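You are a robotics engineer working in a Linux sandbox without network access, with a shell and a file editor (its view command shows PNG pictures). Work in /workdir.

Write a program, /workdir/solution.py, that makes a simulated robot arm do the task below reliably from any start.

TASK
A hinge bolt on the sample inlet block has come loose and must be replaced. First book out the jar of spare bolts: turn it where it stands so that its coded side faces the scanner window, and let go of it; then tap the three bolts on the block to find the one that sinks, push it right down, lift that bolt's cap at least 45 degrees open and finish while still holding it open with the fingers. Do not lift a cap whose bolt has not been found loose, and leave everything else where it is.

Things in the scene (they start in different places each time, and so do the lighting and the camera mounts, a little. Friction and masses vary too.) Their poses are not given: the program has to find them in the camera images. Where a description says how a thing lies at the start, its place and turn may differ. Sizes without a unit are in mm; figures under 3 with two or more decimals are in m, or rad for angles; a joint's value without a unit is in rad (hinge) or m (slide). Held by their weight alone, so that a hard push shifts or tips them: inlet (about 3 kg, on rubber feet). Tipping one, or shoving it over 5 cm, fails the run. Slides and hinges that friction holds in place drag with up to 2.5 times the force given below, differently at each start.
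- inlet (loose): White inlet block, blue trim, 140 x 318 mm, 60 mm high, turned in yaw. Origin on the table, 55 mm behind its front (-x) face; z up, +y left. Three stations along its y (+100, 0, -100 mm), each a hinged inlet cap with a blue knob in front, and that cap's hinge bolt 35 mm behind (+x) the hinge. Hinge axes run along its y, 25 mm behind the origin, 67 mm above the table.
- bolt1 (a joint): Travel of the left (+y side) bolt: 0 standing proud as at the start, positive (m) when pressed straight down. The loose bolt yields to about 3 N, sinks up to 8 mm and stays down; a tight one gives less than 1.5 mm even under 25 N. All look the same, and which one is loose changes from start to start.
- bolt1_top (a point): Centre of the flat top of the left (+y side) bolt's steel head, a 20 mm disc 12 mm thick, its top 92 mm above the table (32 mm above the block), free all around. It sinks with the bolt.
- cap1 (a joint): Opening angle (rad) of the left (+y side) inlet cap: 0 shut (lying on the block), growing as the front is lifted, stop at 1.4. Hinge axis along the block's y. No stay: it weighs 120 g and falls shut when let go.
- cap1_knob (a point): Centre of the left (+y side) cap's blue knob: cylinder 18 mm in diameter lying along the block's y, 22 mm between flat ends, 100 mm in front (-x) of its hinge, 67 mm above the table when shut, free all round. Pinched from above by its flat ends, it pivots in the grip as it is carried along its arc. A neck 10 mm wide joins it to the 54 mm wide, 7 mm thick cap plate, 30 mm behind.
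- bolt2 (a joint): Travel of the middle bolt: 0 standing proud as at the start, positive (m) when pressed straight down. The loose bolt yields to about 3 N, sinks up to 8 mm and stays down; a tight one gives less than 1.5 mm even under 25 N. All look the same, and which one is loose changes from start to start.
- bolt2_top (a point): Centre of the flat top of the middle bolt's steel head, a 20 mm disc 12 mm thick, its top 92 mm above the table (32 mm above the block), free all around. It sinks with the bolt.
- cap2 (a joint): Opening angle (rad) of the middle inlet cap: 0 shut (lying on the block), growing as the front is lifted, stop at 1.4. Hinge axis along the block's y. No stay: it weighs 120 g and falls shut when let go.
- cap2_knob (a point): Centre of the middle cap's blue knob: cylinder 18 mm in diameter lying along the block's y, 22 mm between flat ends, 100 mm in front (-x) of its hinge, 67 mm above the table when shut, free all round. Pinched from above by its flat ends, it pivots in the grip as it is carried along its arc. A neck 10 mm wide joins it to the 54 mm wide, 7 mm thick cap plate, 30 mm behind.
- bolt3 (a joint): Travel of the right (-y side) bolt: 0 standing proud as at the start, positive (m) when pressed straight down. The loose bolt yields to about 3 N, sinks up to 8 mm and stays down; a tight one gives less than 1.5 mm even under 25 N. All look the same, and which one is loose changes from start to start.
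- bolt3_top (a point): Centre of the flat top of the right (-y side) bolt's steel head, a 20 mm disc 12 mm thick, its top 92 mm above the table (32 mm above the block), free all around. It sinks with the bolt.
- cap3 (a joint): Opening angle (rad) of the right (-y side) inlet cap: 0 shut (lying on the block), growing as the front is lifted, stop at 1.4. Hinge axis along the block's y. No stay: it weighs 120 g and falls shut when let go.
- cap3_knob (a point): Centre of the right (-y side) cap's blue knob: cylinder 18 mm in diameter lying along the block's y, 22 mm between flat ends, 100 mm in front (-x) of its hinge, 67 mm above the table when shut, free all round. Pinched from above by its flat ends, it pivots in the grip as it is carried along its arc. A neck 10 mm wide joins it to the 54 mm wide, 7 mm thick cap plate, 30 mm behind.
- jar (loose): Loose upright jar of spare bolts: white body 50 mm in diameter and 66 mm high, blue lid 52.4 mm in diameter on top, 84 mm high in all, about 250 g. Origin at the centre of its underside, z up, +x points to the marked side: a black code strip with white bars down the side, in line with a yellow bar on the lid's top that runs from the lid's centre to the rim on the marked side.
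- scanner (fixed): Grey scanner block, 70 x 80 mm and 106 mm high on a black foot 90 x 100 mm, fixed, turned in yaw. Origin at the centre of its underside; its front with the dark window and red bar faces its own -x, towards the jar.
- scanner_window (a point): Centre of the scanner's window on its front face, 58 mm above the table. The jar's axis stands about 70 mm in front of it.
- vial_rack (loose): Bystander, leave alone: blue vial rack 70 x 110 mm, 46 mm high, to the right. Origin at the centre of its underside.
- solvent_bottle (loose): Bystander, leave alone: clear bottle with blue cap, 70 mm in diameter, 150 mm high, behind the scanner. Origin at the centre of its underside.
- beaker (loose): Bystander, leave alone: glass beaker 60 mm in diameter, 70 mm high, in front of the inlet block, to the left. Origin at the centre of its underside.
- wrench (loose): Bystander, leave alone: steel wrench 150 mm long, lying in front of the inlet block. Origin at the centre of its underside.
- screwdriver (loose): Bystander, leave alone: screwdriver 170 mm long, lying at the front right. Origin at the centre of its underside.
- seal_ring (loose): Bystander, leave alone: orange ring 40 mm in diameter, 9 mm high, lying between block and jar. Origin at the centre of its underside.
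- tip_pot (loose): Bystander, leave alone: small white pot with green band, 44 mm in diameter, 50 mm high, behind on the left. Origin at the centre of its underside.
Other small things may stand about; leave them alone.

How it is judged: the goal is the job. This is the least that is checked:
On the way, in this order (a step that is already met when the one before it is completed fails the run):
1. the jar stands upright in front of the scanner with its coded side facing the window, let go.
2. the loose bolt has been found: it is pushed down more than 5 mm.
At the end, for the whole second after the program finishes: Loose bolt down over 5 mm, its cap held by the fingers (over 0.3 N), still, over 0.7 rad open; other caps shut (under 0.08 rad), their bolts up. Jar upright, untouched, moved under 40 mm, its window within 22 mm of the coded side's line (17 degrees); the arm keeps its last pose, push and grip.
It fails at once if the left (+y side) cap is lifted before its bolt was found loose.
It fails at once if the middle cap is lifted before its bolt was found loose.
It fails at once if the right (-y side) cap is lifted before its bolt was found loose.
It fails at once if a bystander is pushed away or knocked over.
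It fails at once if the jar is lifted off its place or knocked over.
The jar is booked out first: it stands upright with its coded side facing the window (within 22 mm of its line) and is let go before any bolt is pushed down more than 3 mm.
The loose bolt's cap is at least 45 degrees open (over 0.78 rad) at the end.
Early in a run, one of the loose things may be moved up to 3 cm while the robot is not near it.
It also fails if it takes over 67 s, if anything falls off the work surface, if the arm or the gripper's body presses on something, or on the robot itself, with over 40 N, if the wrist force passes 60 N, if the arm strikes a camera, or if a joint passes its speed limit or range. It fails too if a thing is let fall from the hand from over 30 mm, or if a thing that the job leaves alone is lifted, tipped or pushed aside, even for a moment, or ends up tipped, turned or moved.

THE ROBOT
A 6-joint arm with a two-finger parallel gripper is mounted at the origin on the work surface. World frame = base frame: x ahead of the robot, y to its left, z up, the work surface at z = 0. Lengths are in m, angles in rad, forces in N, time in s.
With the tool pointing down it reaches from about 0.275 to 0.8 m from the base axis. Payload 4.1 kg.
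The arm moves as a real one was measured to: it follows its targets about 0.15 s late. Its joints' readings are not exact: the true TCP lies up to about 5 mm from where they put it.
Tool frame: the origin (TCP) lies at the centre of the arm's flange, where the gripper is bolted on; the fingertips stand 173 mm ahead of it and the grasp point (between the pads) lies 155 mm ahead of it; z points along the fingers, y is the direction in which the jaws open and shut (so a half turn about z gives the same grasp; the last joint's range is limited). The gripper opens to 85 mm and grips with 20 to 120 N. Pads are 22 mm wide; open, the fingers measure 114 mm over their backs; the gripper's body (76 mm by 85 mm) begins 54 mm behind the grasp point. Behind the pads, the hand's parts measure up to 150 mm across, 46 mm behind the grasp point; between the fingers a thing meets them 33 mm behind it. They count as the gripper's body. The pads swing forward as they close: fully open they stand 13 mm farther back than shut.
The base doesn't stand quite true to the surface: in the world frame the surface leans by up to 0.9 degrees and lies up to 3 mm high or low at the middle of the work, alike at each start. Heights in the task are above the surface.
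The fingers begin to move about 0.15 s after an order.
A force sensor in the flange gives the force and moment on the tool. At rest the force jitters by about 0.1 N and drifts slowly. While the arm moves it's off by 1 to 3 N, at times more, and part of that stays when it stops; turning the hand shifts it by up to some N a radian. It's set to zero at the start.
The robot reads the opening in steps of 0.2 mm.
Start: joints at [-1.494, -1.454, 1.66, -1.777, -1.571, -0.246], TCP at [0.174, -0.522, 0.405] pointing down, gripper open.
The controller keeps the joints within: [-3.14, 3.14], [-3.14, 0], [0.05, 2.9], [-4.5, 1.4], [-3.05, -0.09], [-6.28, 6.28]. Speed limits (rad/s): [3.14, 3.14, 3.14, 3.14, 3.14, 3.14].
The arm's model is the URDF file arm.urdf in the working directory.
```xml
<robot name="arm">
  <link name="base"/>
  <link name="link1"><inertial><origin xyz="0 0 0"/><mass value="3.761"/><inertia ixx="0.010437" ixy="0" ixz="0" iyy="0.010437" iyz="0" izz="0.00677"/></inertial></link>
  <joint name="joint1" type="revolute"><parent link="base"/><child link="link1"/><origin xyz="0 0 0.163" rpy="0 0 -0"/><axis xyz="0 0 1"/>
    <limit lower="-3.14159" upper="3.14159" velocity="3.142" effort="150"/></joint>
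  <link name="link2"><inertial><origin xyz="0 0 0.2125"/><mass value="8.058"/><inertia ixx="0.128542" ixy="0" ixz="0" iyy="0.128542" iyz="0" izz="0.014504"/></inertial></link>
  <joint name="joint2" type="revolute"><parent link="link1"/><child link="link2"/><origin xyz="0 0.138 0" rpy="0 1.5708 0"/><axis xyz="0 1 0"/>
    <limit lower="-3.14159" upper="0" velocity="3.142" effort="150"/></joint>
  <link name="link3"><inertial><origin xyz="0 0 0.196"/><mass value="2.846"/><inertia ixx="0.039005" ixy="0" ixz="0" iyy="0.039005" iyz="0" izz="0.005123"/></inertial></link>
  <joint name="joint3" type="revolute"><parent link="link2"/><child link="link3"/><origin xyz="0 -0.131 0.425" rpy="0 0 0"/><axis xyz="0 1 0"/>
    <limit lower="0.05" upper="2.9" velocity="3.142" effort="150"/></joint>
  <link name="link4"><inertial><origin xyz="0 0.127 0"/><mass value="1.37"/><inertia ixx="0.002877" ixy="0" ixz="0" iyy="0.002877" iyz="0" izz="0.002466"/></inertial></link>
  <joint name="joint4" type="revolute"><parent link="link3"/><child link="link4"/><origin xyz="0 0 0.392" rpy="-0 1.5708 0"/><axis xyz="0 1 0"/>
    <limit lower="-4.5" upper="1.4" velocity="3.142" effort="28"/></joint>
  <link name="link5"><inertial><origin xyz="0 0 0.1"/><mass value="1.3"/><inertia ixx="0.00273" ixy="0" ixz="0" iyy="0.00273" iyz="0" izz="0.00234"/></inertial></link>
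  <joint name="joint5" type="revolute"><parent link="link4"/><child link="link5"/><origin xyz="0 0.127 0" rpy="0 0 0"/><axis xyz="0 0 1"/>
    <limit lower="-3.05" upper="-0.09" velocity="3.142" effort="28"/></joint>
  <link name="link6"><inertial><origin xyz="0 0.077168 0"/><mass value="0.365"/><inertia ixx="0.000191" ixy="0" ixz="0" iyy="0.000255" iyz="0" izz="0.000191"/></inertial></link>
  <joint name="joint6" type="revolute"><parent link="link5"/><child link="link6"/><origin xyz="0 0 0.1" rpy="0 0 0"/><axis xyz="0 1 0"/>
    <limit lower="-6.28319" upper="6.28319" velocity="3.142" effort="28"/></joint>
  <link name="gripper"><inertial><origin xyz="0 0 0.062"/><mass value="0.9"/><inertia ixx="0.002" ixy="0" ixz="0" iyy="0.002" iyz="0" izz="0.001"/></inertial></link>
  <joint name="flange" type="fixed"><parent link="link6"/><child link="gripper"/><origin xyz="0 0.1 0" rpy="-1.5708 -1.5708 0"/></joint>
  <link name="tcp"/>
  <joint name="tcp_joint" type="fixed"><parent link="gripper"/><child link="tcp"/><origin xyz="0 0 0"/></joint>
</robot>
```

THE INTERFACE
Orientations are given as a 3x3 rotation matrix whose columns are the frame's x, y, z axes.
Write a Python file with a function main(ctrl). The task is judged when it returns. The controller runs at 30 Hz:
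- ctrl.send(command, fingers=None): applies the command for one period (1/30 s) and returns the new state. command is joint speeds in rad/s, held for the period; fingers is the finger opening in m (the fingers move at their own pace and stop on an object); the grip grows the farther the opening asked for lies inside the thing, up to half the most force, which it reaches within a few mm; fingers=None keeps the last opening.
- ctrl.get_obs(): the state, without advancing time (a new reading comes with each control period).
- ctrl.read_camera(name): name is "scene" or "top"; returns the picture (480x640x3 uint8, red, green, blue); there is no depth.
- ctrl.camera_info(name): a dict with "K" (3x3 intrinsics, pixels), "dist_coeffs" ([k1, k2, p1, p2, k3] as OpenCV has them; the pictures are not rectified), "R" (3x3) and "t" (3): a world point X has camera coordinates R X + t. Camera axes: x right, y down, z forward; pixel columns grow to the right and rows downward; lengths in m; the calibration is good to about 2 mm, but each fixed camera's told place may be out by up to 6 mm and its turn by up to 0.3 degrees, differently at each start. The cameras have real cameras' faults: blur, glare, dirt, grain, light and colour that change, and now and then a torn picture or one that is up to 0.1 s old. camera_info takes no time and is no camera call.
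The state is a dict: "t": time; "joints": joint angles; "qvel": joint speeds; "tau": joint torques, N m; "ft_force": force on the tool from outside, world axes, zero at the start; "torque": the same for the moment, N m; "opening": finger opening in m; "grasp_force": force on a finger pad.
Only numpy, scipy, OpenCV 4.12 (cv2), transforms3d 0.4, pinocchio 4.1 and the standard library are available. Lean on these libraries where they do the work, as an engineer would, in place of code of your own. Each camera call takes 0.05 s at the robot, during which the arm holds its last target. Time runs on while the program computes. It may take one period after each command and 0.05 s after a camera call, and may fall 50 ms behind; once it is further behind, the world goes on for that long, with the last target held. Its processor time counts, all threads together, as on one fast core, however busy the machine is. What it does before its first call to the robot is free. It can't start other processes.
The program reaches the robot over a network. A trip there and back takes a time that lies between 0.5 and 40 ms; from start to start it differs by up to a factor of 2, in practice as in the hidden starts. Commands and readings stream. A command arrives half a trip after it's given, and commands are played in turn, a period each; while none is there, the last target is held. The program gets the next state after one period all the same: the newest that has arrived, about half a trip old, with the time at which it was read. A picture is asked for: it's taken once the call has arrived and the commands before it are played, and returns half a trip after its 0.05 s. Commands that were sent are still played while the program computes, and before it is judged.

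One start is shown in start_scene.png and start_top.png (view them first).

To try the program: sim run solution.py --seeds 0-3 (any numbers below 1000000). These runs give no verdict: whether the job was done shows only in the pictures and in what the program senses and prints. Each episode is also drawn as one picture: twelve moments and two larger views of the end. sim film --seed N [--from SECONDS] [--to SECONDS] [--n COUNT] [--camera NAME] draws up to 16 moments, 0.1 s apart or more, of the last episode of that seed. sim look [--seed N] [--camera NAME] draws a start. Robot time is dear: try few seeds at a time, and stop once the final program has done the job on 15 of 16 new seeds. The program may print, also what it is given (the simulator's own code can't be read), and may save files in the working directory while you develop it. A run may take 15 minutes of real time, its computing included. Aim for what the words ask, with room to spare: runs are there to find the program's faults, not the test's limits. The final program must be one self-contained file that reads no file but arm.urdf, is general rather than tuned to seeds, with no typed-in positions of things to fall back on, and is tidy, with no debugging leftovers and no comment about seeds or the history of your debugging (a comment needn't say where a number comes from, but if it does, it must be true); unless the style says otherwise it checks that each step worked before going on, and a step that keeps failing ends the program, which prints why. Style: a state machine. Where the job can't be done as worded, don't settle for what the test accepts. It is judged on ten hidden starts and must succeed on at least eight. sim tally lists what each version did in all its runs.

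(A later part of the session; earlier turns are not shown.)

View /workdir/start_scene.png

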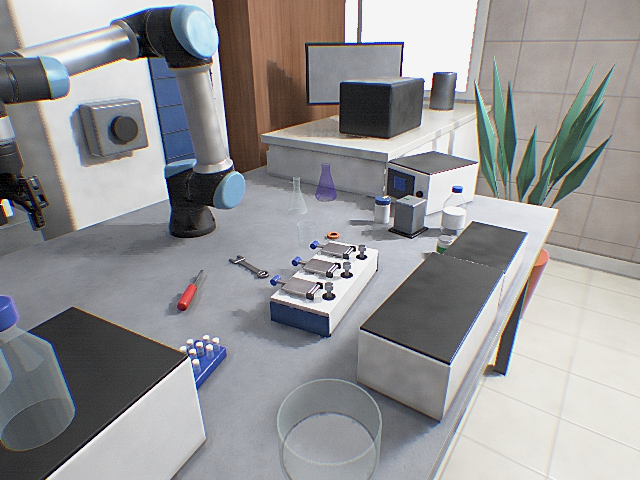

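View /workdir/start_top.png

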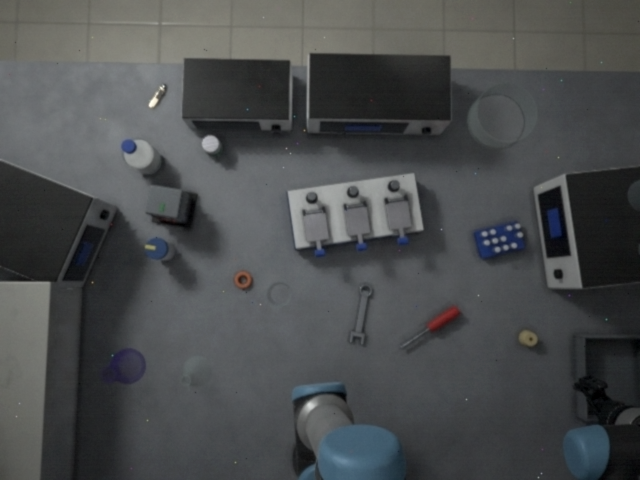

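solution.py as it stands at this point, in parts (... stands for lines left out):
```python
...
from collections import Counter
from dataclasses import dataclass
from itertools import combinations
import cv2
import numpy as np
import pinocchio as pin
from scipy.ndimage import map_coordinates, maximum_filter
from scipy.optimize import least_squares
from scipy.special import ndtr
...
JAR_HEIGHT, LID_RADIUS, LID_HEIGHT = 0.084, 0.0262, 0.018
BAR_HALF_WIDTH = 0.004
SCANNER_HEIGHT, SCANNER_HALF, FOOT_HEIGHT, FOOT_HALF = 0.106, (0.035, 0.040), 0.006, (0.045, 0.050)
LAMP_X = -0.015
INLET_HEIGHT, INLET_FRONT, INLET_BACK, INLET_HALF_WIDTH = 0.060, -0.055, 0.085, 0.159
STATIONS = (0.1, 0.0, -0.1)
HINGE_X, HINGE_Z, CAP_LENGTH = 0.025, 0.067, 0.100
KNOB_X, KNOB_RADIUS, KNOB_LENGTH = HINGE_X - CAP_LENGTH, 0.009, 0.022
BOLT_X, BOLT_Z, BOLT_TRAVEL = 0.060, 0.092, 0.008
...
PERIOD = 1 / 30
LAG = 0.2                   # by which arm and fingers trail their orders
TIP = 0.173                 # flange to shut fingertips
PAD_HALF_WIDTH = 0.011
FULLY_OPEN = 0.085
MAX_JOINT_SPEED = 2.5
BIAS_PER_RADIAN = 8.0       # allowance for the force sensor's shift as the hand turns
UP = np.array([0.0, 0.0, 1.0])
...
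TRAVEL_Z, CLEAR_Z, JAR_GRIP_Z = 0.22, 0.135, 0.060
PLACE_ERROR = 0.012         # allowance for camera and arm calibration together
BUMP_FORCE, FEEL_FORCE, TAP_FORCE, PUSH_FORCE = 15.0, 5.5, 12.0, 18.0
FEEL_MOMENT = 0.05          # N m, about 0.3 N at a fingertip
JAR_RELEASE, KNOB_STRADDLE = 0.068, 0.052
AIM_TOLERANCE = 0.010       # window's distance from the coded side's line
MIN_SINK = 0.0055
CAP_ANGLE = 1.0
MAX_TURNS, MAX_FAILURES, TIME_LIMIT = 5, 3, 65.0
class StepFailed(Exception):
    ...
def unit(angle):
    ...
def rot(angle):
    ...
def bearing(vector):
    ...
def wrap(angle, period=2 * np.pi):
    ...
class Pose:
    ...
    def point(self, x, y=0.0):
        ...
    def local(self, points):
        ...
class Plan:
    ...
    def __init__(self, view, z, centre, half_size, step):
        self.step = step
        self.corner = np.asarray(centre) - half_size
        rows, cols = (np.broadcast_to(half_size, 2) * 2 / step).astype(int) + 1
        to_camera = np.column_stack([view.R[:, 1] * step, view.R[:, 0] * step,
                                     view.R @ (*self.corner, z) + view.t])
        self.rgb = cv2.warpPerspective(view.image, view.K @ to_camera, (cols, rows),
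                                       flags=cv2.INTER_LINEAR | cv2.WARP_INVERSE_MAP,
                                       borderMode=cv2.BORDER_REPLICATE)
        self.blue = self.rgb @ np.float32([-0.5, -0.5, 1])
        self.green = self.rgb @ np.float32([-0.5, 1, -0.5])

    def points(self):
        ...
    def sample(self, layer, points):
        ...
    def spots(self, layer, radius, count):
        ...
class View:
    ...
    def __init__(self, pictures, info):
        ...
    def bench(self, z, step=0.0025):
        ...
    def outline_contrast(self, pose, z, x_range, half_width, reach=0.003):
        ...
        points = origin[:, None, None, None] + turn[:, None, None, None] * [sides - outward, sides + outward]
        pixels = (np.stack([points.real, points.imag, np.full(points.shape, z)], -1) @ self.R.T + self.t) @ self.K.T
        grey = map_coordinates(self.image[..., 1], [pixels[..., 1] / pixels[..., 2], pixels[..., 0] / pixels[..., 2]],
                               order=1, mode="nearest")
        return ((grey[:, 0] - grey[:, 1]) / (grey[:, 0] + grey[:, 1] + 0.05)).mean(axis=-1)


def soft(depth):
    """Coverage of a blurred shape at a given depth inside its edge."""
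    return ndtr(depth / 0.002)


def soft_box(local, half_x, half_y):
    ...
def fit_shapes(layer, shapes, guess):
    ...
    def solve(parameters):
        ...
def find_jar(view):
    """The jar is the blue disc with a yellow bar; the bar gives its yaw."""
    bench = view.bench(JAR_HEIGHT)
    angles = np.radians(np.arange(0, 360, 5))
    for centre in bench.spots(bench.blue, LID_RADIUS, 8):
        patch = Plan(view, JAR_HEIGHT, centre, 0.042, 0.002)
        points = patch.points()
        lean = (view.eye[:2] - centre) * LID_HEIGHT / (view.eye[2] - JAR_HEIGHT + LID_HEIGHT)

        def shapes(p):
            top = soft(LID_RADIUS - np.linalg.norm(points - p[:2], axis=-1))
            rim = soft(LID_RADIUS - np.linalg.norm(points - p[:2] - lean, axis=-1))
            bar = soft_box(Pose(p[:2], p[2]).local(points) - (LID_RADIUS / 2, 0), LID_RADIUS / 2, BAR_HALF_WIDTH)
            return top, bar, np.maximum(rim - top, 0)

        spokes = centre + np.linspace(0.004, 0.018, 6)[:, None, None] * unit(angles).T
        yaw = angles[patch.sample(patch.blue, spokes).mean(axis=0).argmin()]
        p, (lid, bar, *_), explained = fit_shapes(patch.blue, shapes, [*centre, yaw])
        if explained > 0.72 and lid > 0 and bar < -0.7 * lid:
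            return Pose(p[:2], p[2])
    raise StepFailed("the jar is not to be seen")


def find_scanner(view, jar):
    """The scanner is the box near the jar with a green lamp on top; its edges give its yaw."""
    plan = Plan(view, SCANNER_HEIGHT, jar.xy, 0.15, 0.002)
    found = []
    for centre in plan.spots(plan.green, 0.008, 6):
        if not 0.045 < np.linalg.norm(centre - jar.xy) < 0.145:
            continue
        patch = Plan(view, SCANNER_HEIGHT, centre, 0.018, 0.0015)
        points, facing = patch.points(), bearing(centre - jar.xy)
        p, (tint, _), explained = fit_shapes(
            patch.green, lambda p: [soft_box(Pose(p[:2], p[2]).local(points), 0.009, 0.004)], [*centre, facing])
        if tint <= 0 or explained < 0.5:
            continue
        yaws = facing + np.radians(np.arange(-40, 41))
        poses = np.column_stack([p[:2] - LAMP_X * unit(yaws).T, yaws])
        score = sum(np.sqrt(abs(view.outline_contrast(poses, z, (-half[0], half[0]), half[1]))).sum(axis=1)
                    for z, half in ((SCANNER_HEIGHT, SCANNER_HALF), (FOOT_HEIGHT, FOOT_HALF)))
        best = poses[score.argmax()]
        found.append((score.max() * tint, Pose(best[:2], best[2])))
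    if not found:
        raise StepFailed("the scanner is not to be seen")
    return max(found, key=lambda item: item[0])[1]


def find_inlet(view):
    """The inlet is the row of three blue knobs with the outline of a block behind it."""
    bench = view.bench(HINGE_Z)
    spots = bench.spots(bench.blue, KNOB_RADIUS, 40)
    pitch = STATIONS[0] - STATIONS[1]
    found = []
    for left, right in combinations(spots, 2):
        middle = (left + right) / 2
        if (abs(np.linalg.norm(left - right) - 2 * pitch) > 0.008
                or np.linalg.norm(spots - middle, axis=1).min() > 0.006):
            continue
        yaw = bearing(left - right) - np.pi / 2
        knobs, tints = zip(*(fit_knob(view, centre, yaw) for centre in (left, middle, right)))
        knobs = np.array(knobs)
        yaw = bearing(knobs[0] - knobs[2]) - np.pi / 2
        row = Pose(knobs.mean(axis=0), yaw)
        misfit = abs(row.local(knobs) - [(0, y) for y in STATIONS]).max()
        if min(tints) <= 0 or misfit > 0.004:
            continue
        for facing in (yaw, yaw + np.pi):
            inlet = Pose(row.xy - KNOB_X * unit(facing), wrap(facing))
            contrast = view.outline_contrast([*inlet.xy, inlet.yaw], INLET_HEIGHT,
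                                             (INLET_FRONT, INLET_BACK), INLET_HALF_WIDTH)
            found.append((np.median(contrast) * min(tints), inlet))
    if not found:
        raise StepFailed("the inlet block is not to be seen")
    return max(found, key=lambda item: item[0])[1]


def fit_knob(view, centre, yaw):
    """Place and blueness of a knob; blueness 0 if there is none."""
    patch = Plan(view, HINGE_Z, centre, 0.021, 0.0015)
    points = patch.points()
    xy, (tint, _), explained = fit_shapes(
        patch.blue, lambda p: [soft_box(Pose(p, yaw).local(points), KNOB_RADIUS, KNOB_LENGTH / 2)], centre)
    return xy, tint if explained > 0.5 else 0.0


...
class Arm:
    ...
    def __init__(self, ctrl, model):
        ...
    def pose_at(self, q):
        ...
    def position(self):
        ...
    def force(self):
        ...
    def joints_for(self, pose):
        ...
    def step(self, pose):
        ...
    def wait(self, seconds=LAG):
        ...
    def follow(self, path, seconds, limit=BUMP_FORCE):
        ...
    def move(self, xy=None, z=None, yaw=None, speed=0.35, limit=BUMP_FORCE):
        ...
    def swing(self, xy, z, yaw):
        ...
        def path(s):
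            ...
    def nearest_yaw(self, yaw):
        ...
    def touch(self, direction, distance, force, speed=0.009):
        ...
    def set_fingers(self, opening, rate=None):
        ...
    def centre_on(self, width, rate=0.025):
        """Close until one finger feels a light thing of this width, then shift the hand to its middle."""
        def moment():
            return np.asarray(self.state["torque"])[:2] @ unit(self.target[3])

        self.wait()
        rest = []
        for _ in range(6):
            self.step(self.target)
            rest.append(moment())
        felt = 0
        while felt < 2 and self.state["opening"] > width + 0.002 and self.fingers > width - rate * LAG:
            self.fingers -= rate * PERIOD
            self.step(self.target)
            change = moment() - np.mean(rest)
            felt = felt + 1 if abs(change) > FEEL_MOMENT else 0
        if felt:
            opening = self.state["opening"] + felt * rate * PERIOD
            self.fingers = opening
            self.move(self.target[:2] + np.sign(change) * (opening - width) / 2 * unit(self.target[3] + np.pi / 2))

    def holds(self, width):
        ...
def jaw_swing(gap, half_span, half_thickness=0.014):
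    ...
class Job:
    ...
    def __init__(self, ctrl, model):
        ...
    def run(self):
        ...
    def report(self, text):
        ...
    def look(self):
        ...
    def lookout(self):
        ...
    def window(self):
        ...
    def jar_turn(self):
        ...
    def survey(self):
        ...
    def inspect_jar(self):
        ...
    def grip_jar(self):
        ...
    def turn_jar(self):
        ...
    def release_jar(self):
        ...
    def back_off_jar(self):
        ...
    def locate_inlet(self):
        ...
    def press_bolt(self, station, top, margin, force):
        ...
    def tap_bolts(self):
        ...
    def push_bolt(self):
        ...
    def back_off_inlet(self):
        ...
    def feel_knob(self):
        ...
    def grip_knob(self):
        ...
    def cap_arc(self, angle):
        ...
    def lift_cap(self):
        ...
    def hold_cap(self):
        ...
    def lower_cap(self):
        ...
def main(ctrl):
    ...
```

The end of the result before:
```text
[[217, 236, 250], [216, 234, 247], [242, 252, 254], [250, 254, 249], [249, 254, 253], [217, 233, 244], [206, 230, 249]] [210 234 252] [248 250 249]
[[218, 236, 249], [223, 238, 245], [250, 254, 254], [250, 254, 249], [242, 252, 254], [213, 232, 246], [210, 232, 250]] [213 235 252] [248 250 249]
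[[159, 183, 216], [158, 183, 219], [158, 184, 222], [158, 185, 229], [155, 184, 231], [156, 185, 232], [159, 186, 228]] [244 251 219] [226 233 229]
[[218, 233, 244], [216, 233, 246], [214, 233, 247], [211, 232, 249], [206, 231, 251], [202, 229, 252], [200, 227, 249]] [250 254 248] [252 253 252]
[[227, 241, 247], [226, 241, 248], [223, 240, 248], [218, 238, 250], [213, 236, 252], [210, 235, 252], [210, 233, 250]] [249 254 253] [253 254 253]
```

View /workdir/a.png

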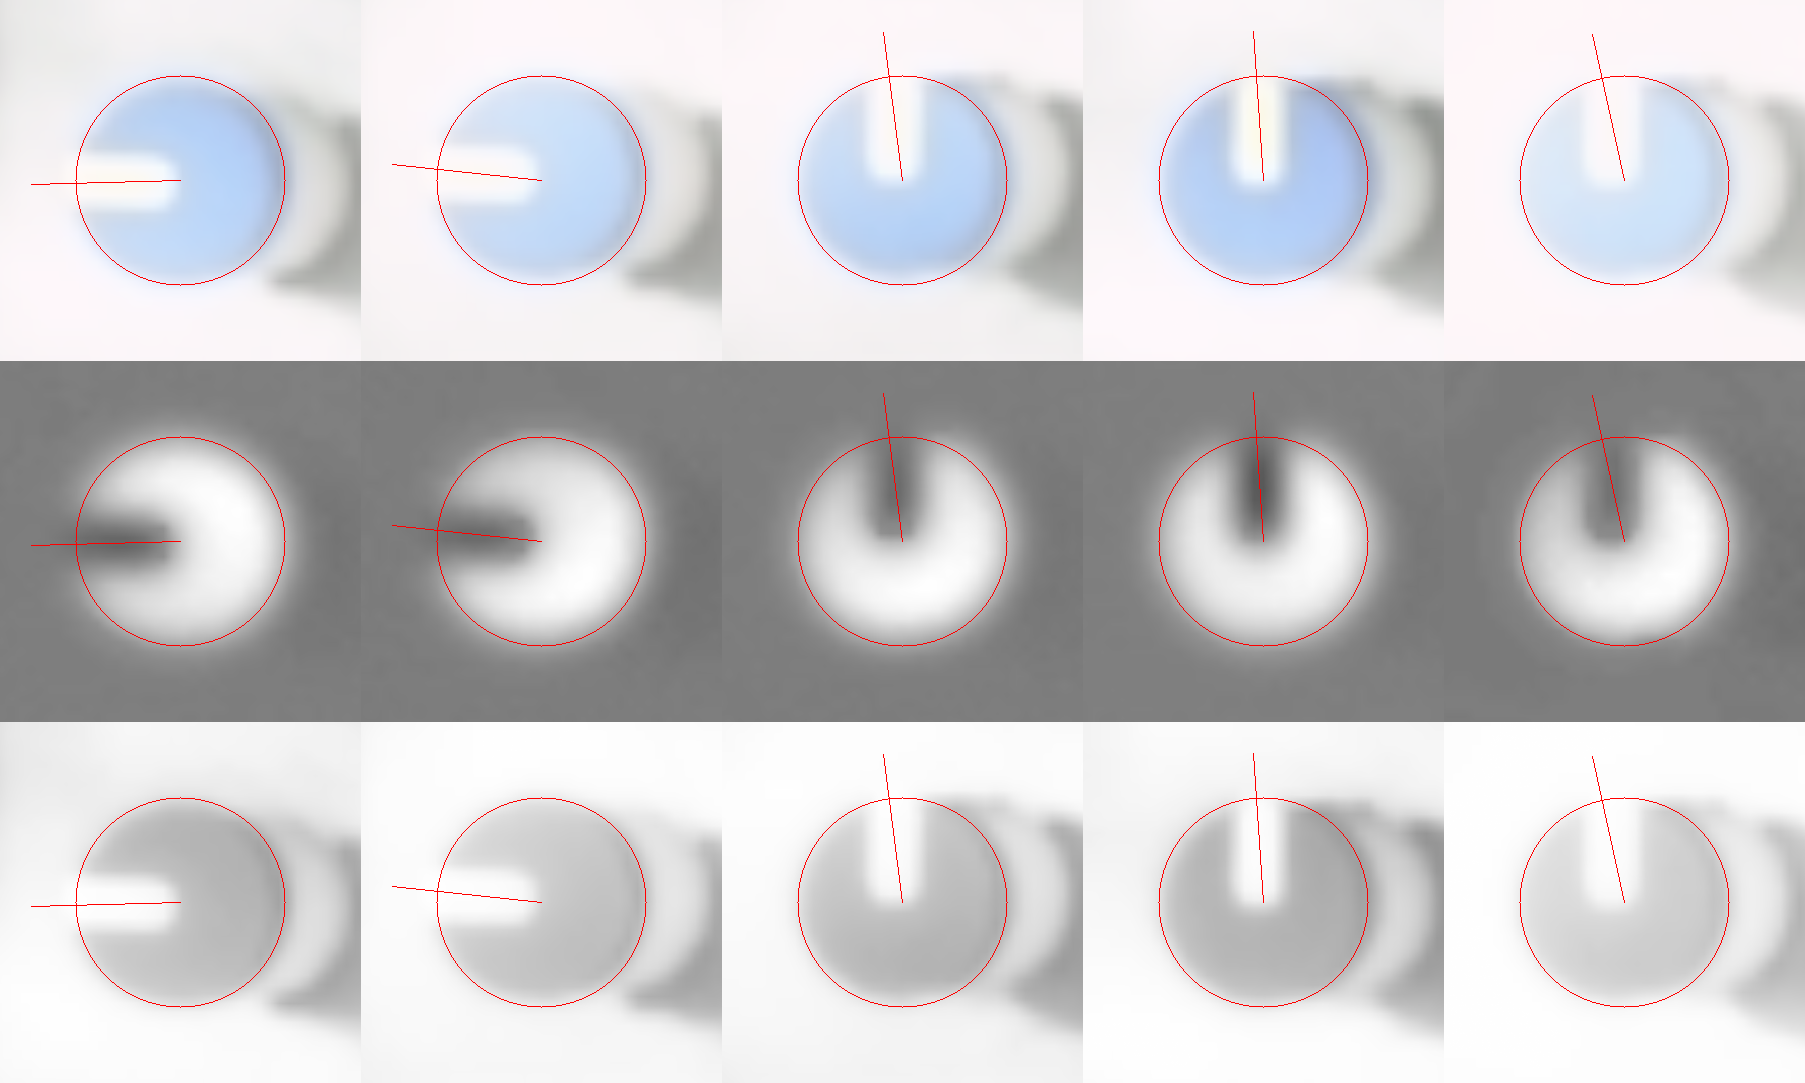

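```bash
cd /workdir; cp solution.py old.py; python3 - <<'E'
s=open('solution.py').read()
def rep(a,b):
    global s
    assert s.count(a)==1,a
    s=s.replace(a,b)
rep("return top, bar, np.maximum(rim - top, 0)","return top, bar, np.maximum(rim - top, 0), *(top * glare)")
rep("        points = patch.points()\n        lean","        points = patch.points()\n        glare = np.moveaxis(points - centre, -1, 0)\n        lean")
rep("            return Pose(p[:2], p[2])\n    raise StepFailed(\"the jar is not to be seen\")\n",'''            return Pose(p[:2], bar_direction(view, Pose(p[:2], p[2])))
    raise StepFailed("the jar is not to be seen")


def bar_direction(view, jar):
    """Direction of the bar's own edges, which glare on the lid does not shift."""
    patch = Plan(view, JAR_HEIGHT, jar.xy, LID_RADIUS, 0.001)
    local = jar.local(patch.points())
    on_lid = (local[..., 0] > 0.003) & (np.linalg.norm(local, axis=-1) < LID_RADIUS - 0.004)
    x, y = local[on_lid].T

    def shapes(p):
        shift, half_width, slope = p
        return soft(half_width - abs(y - shift - slope * x)), x, y

    p = fit_shapes(patch.rgb[..., 0][on_lid], shapes, [0.0, BAR_HALF_WIDTH, 0.0])[0]
    return jar.yaw + np.arctan(p[2])
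''')
rep('''        if felt:
            opening = self.state["opening"] + felt * rate * PERIOD
''','''        if felt == 2:
            opening = self.state["opening"] + felt * rate * PERIOD
''')
open('solution.py','w').write(s)
E
cat > cmp.py <<'E'
import pickle,glob,numpy as np,solution as S,old as O
np.set_printoptions(linewidth=220,precision=1,suppress=True)
bd=S.bar_direction
for f in sorted(glob.glob('data/run*.pkl')+glob.glob('data/h32320.pkl')):
    d=pickle.load(open(f,'rb'));P=d.get('pics') or d['top']
    for grp in ([P[:10],P[-10:]] if len(P)>5 else [P]):
        r=[]
        for im in grp:
            v=S.View([im],d['top_info'])
            try:
                a=O.find_jar(v); S.bar_direction=lambda v,j:j.yaw; b=S.find_jar(v); r.append([*np.degrees(S.wrap(np.array([a.yaw,b.yaw,bd(v,b)]))),*(b.xy-a.xy)*1e3,*b.xy*1e3])
            except Exception as e: print(e)
        print(f,'old/grad/bar,dxy',np.median(r,0)[:5],'sd',np.std(r,0)[[0,1,2,5,6]])
E
python3 cmp.py
```

```text
data/h32320.pkl old/grad/bar,dxy [82.9 82.9 81.2  0.4  1.9] sd [0.5 0.5 0.7 0.1 0.2]
data/run18371.pkl old/grad/bar,dxy [72.2 71.9 72.   0.3  1. ] sd [0.2 0.2 0.2 0.  0.1]
data/run18371.pkl old/grad/bar,dxy [1.8 1.1 0.9 1.  0.2] sd [0.2 0.2 0.2 0.1 0. ]
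the jar is not to be seen
data/run19456.pkl old/grad/bar,dxy [87.2 87.9 87.9  0.2  2.6] sd [2.2 0.5 0.3 0.1 0.7]
data/run19456.pkl old/grad/bar,dxy [ 5.6 -0.2 -0.4  1.3  1.1] sd [3.7 1.5 0.3 0.2 0.4]
data/run24606.pkl old/grad/bar,dxy [67.7 66.5 68.   0.3  1.3] sd [0.1 0.1 0.  0.  0. ]
data/run24606.pkl old/grad/bar,dxy [12.7 10.6 11.7  0.8  0.6] sd [0. 0. 0. 0. 0.]
data/run24981.pkl old/grad/bar,dxy [54.3 54.  54.9  0.6  1. ] sd [0.  0.  0.1 0.  0. ]
data/run24981.pkl old/grad/bar,dxy [-15.  -16.3 -15.8   1.    0. ] sd [0. 0. 0. 0. 0.]
data/run32651.pkl old/grad/bar,dxy [83.3 83.7 83.6  0.3  1.5] sd [0.1 0.2 0.1 0.  0.1]
data/run32651.pkl old/grad/bar,dxy [-2.2 -3.1 -4.5  1.1  0.2] sd [0.1 0.1 0.1 0.  0. ]
data/run48277.pkl old/grad/bar,dxy [117.3 117.7 118.1  -0.5   1.2] sd [0.1 0.2 0.1 0.  0. ]
data/run48277.pkl old/grad/bar,dxy [-2.9 -3.8 -3.5  1.   0.2] sd [0.1 0.1 0.1 0.  0. ]
data/run50917.pkl old/grad/bar,dxy [49.7 49.3 49.   0.5  0.7] sd [0.3 0.3 0.2 0.1 0.1]
data/run50917.pkl old/grad/bar,dxy [-15.5 -16.5 -15.4   0.9   0. ] sd [0.4 0.6 0.3 0.1 0.1]
data/run55461.pkl old/grad/bar,dxy [80.2 79.8 80.7  0.2  1.3] sd [0.2 0.  0.  0.  0. ]
data/run55461.pkl old/grad/bar,dxy [-6.3 -7.3 -7.1  1.   0.1] sd [0.1 0.1 0.1 0.  0. ]
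data/run62804.pkl old/grad/bar,dxy [117.2 117.7 117.8  -0.4   1. ] sd [0.5 0.5 0.3 0.1 0.1]
data/run62804.pkl old/grad/bar,dxy [5.2 4.9 4.4 1.  0.2] sd [0.6 0.5 0.3 0.1 0.1]
data/run70392.pkl old/grad/bar,dxy [96.3 96.5 96.8 -0.1  0.9] sd [0.1 0.1 0.  0.  0. ]
data/run70392.pkl old/grad/bar,dxy [8.7 8.3 8.4 0.7 0.2] sd [0.  0.1 0.1 0.  0. ]
```

```bash
cd /workdir; cat > st.py <<'E'
import pickle,glob,numpy as np,cv2,solution as S
np.set_printoptions(linewidth=220,precision=2,suppress=True)
d=pickle.load(open('data/run19456.pkl','rb'))
fs=S.fit_shapes;log=[]
def spy(*a):
    r=fs(*a);log.append((r[0][:2],r[1][:2],round(r[2],2)));return r
S.fit_shapes=spy
for i,im in enumerate(d['pics']):
    v=S.View([im],d['top_info']);log.clear()
    try: S.find_jar(v); print(i,len(log)-1,log[-2],end=' ')
    except S.StepFailed: print(i,'FAIL',log)
    print()
S.fit_shapes=fs
rng=np.random.default_rng(0);bad=0;n=0;W=np.zeros(6)
for f in sorted(glob.glob('data/[gh]*.pkl')):
    d=pickle.load(open(f,'rb'));P=np.array(d['top'][:5],float)
    def all_(P):
        v=S.View(P,d['top_info']);j=S.find_jar(v);s=S.find_scanner(v,j);b=S.find_inlet(v);return j,s,b
    ref=all_(P.astype('u1'));m=np.median(P[:,150:300,150:450])
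    for name,Q in dict(dark=P*18/m+rng.normal(0,2.5,P.shape),hot=255*np.tanh(P/m*1.8)+rng.normal(0,2,P.shape),tint=P*[1.1,1,.75],tint2=P*[.75,.9,1.1],blur=np.array([cv2.GaussianBlur(p,(0,0),1.2) for p in P]),veil=P*.4+120+rng.normal(0,3,P.shape)).items():
        n+=1
        try:
            r=all_(Q.clip(0,255).astype('u1'));e=np.array([[np.linalg.norm(a.xy-b.xy)*1e3,abs(np.degrees(S.wrap(a.yaw-b.yaw)))] for a,b in zip(r,ref)]).ravel();W=np.maximum(W,e)
            if e.max()>4: print(f,name,e)
        except S.StepFailed as e: print(f,name,e);bad+=1
print(bad,n,W)
E
python3 st.py
```

```text
0 5 (array([0.39, 0.36]), array([ 0.16, -0.12]), np.float64(0.96)) 
1 3 (array([0.39, 0.37]), array([ 0.25, -0.29]), np.float64(0.95)) 
2 8 (array([0.39, 0.36]), array([ 0.13, -0.1 ]), np.float64(0.96)) 
3 2 (array([0.39, 0.37]), array([ 0.25, -0.31]), np.float64(0.95)) 
4 4 (array([0.39, 0.36]), array([ 0.2 , -0.18]), np.float64(0.96)) 
5 5 (array([0.39, 0.36]), array([ 0.14, -0.11]), np.float64(0.96)) 
6 3 (array([0.39, 0.37]), array([ 0.23, -0.26]), np.float64(0.95)) 
7 5 (array([0.39, 0.36]), array([ 0.17, -0.14]), np.float64(0.96)) 
8 3 (array([0.39, 0.37]), array([ 0.25, -0.3 ]), np.float64(0.95)) 
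9 FAIL [(array([ 0.56, -0.53]), array([ 0.32, -0.1 ]), np.float64(0.65)), (array([ 0.46, -0.41]), array([ 0.27, -0.17]), np.float64(0.56)), (array([ 0.44, -0.45]), array([ 0.21, -0.11]), np.float64(0.34)), (array([0.68, 0.47]), array([0.13, 0.03]), np.float64(0.79)), (array([ 0.4 , -0.28]), array([0.06, 0.22]), np.float64(0.8)), (array([ 0.44, -0.18]), array([ 0.14, -0.07]), np.float64(0.77)), (array([ 0.77, -0.07]), array([ 0.19, -0.1 ]), np.float64(0.56)), (array([ 0.77, -0.09]), array([ 0.19, -0.1 ]), np.float64(0.56))]

10 3 (array([0.39, 0.35]), array([ 0.24, -0.33]), np.float64(0.94)) 
11 5 (array([0.39, 0.35]), array([ 0.16, -0.14]), np.float64(0.95)) 
12 3 (array([0.39, 0.35]), array([ 0.25, -0.3 ]), np.float64(0.94)) 
13 8 (array([0.39, 0.35]), array([ 0.14, -0.14]), np.float64(0.95)) 
14 5 (array([0.39, 0.35]), array([ 0.19, -0.18]), np.float64(0.95)) 
15 5 (array([0.39, 0.35]), array([ 0.15, -0.13]), np.float64(0.95)) 
16 4 (array([0.39, 0.35]), array([ 0.24, -0.29]), np.float64(0.95)) 
17 7 (array([0.39, 0.35]), array([ 0.14, -0.14]), np.float64(0.95)) 
18 3 (array([0.39, 0.35]), array([ 0.25, -0.33]), np.float64(0.94)) 
19 5 (array([0.39, 0.35]), array([ 0.2 , -0.25]), np.float64(0.94)) 
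data/g0_11768.pkl dark the scanner is not to be seen
data/g2_12326.pkl dark the scanner is not to be seen
data/g2_12326.pkl hot the jar is not to be seen
data/g3_12514.pkl dark the scanner is not to be seen
data/g3_12514.pkl hot the jar is not to be seen
data/h18371.pkl veil the scanner is not to be seen
data/h19456.pkl dark the jar is not to be seen
data/h24981.pkl dark the scanner is not to be seen
data/h24981.pkl hot [  0.33   0.51   0.79   0.9   21.53 179.84]
data/h32320.pkl dark the jar is not to be seen
data/h35068.pkl dark the scanner is not to be seen
data/h39211.pkl dark the scanner is not to be seen
data/h48277.pkl dark the scanner is not to be seen
data/h62804.pkl dark the scanner is not to be seen
data/h6650.pkl dark the scanner is not to be seen
data/h67954.pkl dark the scanner is not to be seen
data/h90285.pkl hot the jar is not to be seen
16 96 [  3.3    2.16   1.66   3.    21.53 179.84]
```

```bash
cd /workdir; python3 - <<'E'
s=open('solution.py').read()
def rep(a,b):
    global s
    assert s.count(a)==1,a
    s=s.replace(a,b)
rep("LID_RADIUS, 8)","LID_RADIUS, 24)")
rep("explained > 0.72 and lid > 0 and bar < -0.7 * lid","explained > 0.83 and lid > 0 and bar < -0.5 * lid")
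rep("""        self.blue = self.rgb @ np.float32([-0.5, -0.5, 1])
        self.green = self.rgb @ np.float32([-0.5, 1, -0.5])
""","""        calm = cv2.GaussianBlur(self.rgb, (0, 0), 0.0015 / step)
        self.blue = calm @ np.float32([-0.5, -0.5, 1])
        self.green = calm @ np.float32([-0.5, 1, -0.5])
""")
rep("def soft(depth):","def soft(depth, blur=0.003):"); rep("depth / 0.002","depth / blur")
rep("slope * x)), x, y","slope * x), blur=0.002), x, y")
rep("if tint <= 0 or explained < 0.5:","if tint <= 0 or explained < 0.4:")
a=s.index("        for facing in (yaw, yaw + np.pi)");b=s.index("    if not found:\n        raise StepFailed(\"the inlet")
s=s[:a]+'''        inlet = Pose(row.point(-KNOB_X), yaw)
        contrast = view.outline_contrast([*inlet.xy, yaw], INLET_HEIGHT, (INLET_FRONT, INLET_BACK), INLET_HALF_WIDTH)
        if np.median(contrast) > 0:
            found.append((np.median(contrast) * min(tints), inlet))
'''+s[b:]
rep("for left, right in combinations(spots, 2):","for right, left in combinations(sorted(spots, key=bearing), 2):")
rep("row of three blue knobs with the outline of a block behind it.","row of three blue knobs with the outline of a white block beyond it.")
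open('solution.py','w').write(s)
E
python3 st.py | cut -c1-200; python3 tv.py solution | cut -c1-130
```

```text
0 5 (array([0.39, 0.36]), array([ 0.16, -0.14]), np.float64(0.98)) 
1 3 (array([0.39, 0.36]), array([ 0.26, -0.33]), np.float64(0.97)) 
2 8 (array([0.39, 0.36]), array([ 0.13, -0.11]), np.float64(0.98)) 
3 2 (array([0.39, 0.36]), array([ 0.26, -0.35]), np.float64(0.97)) 
4 4 (array([0.39, 0.36]), array([ 0.2, -0.2]), np.float64(0.98)) 
5 5 (array([0.39, 0.36]), array([ 0.15, -0.13]), np.float64(0.98)) 
6 3 (array([0.39, 0.36]), array([ 0.24, -0.31]), np.float64(0.97)) 
7 5 (array([0.39, 0.36]), array([ 0.18, -0.16]), np.float64(0.98)) 
8 2 (array([0.39, 0.36]), array([ 0.26, -0.35]), np.float64(0.97)) 
9 8 (array([0.39, 0.36]), array([ 0.13, -0.11]), np.float64(0.97)) 
10 3 (array([0.39, 0.35]), array([ 0.25, -0.37]), np.float64(0.97)) 
11 5 (array([0.39, 0.35]), array([ 0.16, -0.16]), np.float64(0.97)) 
12 3 (array([0.39, 0.35]), array([ 0.26, -0.35]), np.float64(0.97)) 
13 8 (array([0.39, 0.35]), array([ 0.14, -0.16]), np.float64(0.97)) 
14 5 (array([0.39, 0.35]), array([ 0.2, -0.2]), np.float64(0.97)) 
15 5 (array([0.39, 0.35]), array([ 0.16, -0.15]), np.float64(0.97)) 
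16 4 (array([0.39, 0.35]), array([ 0.25, -0.33]), np.float64(0.97)) 
17 7 (array([0.39, 0.35]), array([ 0.14, -0.17]), np.float64(0.97)) 
18 3 (array([0.39, 0.35]), array([ 0.26, -0.38]), np.float64(0.97)) 
19 5 (array([0.39, 0.35]), array([ 0.21, -0.29]), np.float64(0.97)) 
data/g2_12326.pkl hot the jar is not to be seen
data/g3_12514.pkl hot the scanner is not to be seen
data/h18371.pkl hot the scanner is not to be seen
data/h19456.pkl dark the jar is not to be seen
data/h24981.pkl hot the scanner is not to be seen
data/h35068.pkl hot [337.37  11.58 425.74   6.39   1.32   0.17]
5 96 [337.37  11.58 425.74   6.39   2.8    0.24]
data/g0_11768.pkl [0.05 0.07 0.01 0.02] jar in scanner [-107.3    5.3] turn -53 [ 0.54  -0.031] -21
data/g1_11941.pkl [0.07 0.1  0.04 0.05] jar in scanner [-105.3   -3.5] turn -93 [ 0.584 -0.06 ] 13
data/g2_12326.pkl [0.05 0.13 0.01 0.02] jar in scanner [-106.6   -6.2] turn -96 [ 0.618 -0.019] -2
data/g3_12514.pkl [0.06 0.21 0.01 0.02] jar in scanner [-109.9    3.9] turn -63 [ 0.568 -0.119] 11
data/h18371.pkl [0.05 0.15 0.03 0.03] jar in scanner [-111.7    0.7] turn -72 [0.575 0.078] 9
data/h19456.pkl [0.04 0.13 0.05 0.02] jar in scanner [-105.2   -0.4] turn -98 [ 0.5  -0.19] -12
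data/h24981.pkl [0.06 0.03 0.01 0.04] jar in scanner [-112.1    3.6] turn -72 [ 0.575 -0.123] -17
data/h32320.pkl [0.08 0.08 0.04 0.02] jar in scanner [-111.     1.1] turn -55 [ 0.611 -0.119] -7
data/h35068.pkl [0.03 0.1  0.02 0.02] jar in scanner [-107.2    3.3] turn -55 [ 0.53  -0.113] 10
data/h39211.pkl [0.07 0.19 0.03 0.02] jar in scanner [-109.    6.] turn -78 [ 0.536 -0.124] -6
data/h48277.pkl [0.06 0.18 0.02 0.02] jar in scanner [-108.7    7.2] turn -119 [0.637 0.074] -1
data/h55461.pkl [0.04 0.13 0.04 0.03] jar in scanner [-103.5    1.1] turn -90 [ 0.511 -0.083] -30
data/h62804.pkl [0.06 0.22 0.02 0.02] jar in scanner [-105.7   -2.5] turn -119 [ 0.562 -0.026] 12
data/h6650.pkl [0.08 0.14 0.03 0.02] jar in scanner [-103.9    4.8] turn -118 [ 0.559 -0.062] 13
data/h67954.pkl [0.07 0.15 0.01 0.02] jar in scanner [-103.4    5.8] turn -94 [0.603 0.003] -7
data/h90285.pkl [0.06 0.15 0.04 0.02] jar in scanner [-104.4    2.3] turn -72 [0.59  0.007] -18
```

```bash
cd /workdir; cat > st2.py <<'E'
import pickle,glob,numpy as np,cv2,solution as S
fs=S.fit_shapes;log=[]
def spy(*a):
    r=fs(*a);log.append((r[0][:2],r[1][0],r[1][1]/r[1][0],r[2]));return r[0],r[1],0
rng=np.random.default_rng(0)
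for f in sorted(glob.glob('data/[gh]*.pkl')):
    d=pickle.load(open(f,'rb'));P=np.array(d['top'][:5],float);S.fit_shapes=fs
    ref=S.find_jar(S.View(P.astype('u1'),d['top_info']));m=np.median(P[:,150:300,150:450]);S.fit_shapes=spy;o=[]
    for name,Q in dict(raw=P,dark=P*18/m+rng.normal(0,2.5,P.shape),hot=255*np.tanh(P/m*1.8)+rng.normal(0,2,P.shape)).items():
        log.clear()
        try:S.find_jar(S.View(Q.clip(0,255).astype('u1'),d['top_info']))
        except S.StepFailed: pass
        T=[x for x in log if np.linalg.norm(x[0]-ref.xy)<.01];F=[x for x in log if np.linalg.norm(x[0]-ref.xy)>=.01 and x[1]>0 and x[2]<-.5]
        g=lambda L:'%.2f/%.1f@%.2f,%.2f'%((lambda x:(x[3],x[2],*x[0]))(max(L,key=lambda x:x[3]))) if L else '-'
        o.append(f'{name} T {g(T)[:9]} F {g(F)}')
    print(f[5:11],' | '.join(o))
E
python3 st2.py
```

```text
g0_117 raw T 0.97/-1.6 F 0.85/-2.0@0.33,-0.32 | dark T 0.92/-1.6 F 0.75/-0.7@0.29,-0.48 | hot T 0.95/-1.3 F 0.88/-3.5@0.29,-0.49
g1_119 raw T 0.97/-1.7 F 0.83/-1.9@0.34,-0.33 | dark T 0.92/-1.6 F 0.71/-3.4@0.29,-0.50 | hot T 0.95/-1.3 F 0.80/-0.7@0.55,-0.17
g2_123 raw T 0.96/-2.0 F 0.87/-2.6@0.42,0.22 | dark T 0.94/-2.0 F 0.84/-0.7@0.30,-0.46 | hot T 0.76/-2.2 F 0.63/-0.5@0.78,-0.09
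g3_125 raw T 0.95/-2.3 F 0.94/-3.6@0.31,-0.47 | dark T 0.90/-2.1 F 0.58/-1.3@0.81,-0.10 | hot T 0.94/-1.3 F 0.89/-34.6@0.40,0.15
h18371 raw T 0.96/-2.2 F 0.91/-3.7@0.45,0.18 | dark T 0.93/-2.2 F 0.86/-2.5@0.45,0.18 | hot T 0.91/-1.1 F 0.84/-0.5@0.69,0.55
h19456 raw T 0.98/-1.0 F 0.94/-2.0@0.28,-0.47 | dark T 0.78/-1.2 F 0.57/-4.4@0.41,0.15 | hot T 0.95/-1.0 F 0.79/-0.7@0.42,-0.27
h24981 raw T 0.97/-1.8 F 0.75/-2.0@0.66,-0.10 | dark T 0.94/-1.8 F 0.77/-1.4@0.77,0.22 | hot T 0.79/-1.6 F 0.89/-1.0@0.30,-0.48
h32320 raw T 0.97/-1.1 F 0.93/-2.3@0.31,-0.47 | dark T 0.88/-1.2 F 0.75/-0.8@0.31,-0.34 | hot T 0.94/-1.1 F 0.89/-5.2@0.44,0.17
h35068 raw T 0.97/-1.7 F 0.89/-30.9@0.42,0.18 | dark T 0.92/-1.6 F 0.75/-2.2@0.42,0.18 | hot T 0.95/-1.2 F 0.88/-0.6@0.45,-0.03
h39211 raw T 0.97/-1.5 F 0.92/-2.0@0.28,-0.47 | dark T 0.91/-1.5 F 0.67/-0.6@0.45,-0.41 | hot T 0.92/-1.3 F 0.77/-0.8@0.48,-0.12
h48277 raw T 0.96/-1.9 F 0.84/-3.7@0.38,0.20 | dark T 0.90/-2.0 F 0.76/-1.0@0.28,-0.28 | hot T 0.95/-1.4 F 0.87/-0.6@0.57,-0.02
h55461 raw T 0.97/-1.8 F 0.88/-3.0@0.43,0.17 | dark T 0.92/-1.9 F 0.70/-2.7@0.40,0.18 | hot T 0.95/-1.1 F 0.61/-0.6@0.77,-0.09
h62804 raw T 0.96/-2.2 F 0.75/-0.7@0.52,-0.13 | dark T 0.90/-2.2 F 0.57/-0.8@0.81,-0.08 | hot T 0.94/-1.4 F 0.85/-0.8@0.31,-0.48
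h6650. raw T 0.96/-2.0 F 0.89/-5.0@0.46,0.18 | dark T 0.89/-2.0 F 0.75/-4.1@0.46,0.17 | hot T 0.95/-1.3 F 0.82/-0.7@0.52,-0.17
h67954 raw T 0.96/-1.7 F 0.91/-52.6@0.47,0.17 | dark T 0.89/-1.8 F 0.70/-2.8@0.28,-0.29 | hot T 0.96/-1.4 F 0.83/-0.6@0.53,-0.09
h90285 raw T 0.97/-1.7 F 0.91/-5.7@0.43,0.13 | dark T 0.92/-1.7 F 0.77/-10.5@0.30,-0.47 | hot T 0.96/-1.3 F 0.82/-0.7@0.56,0.12
```

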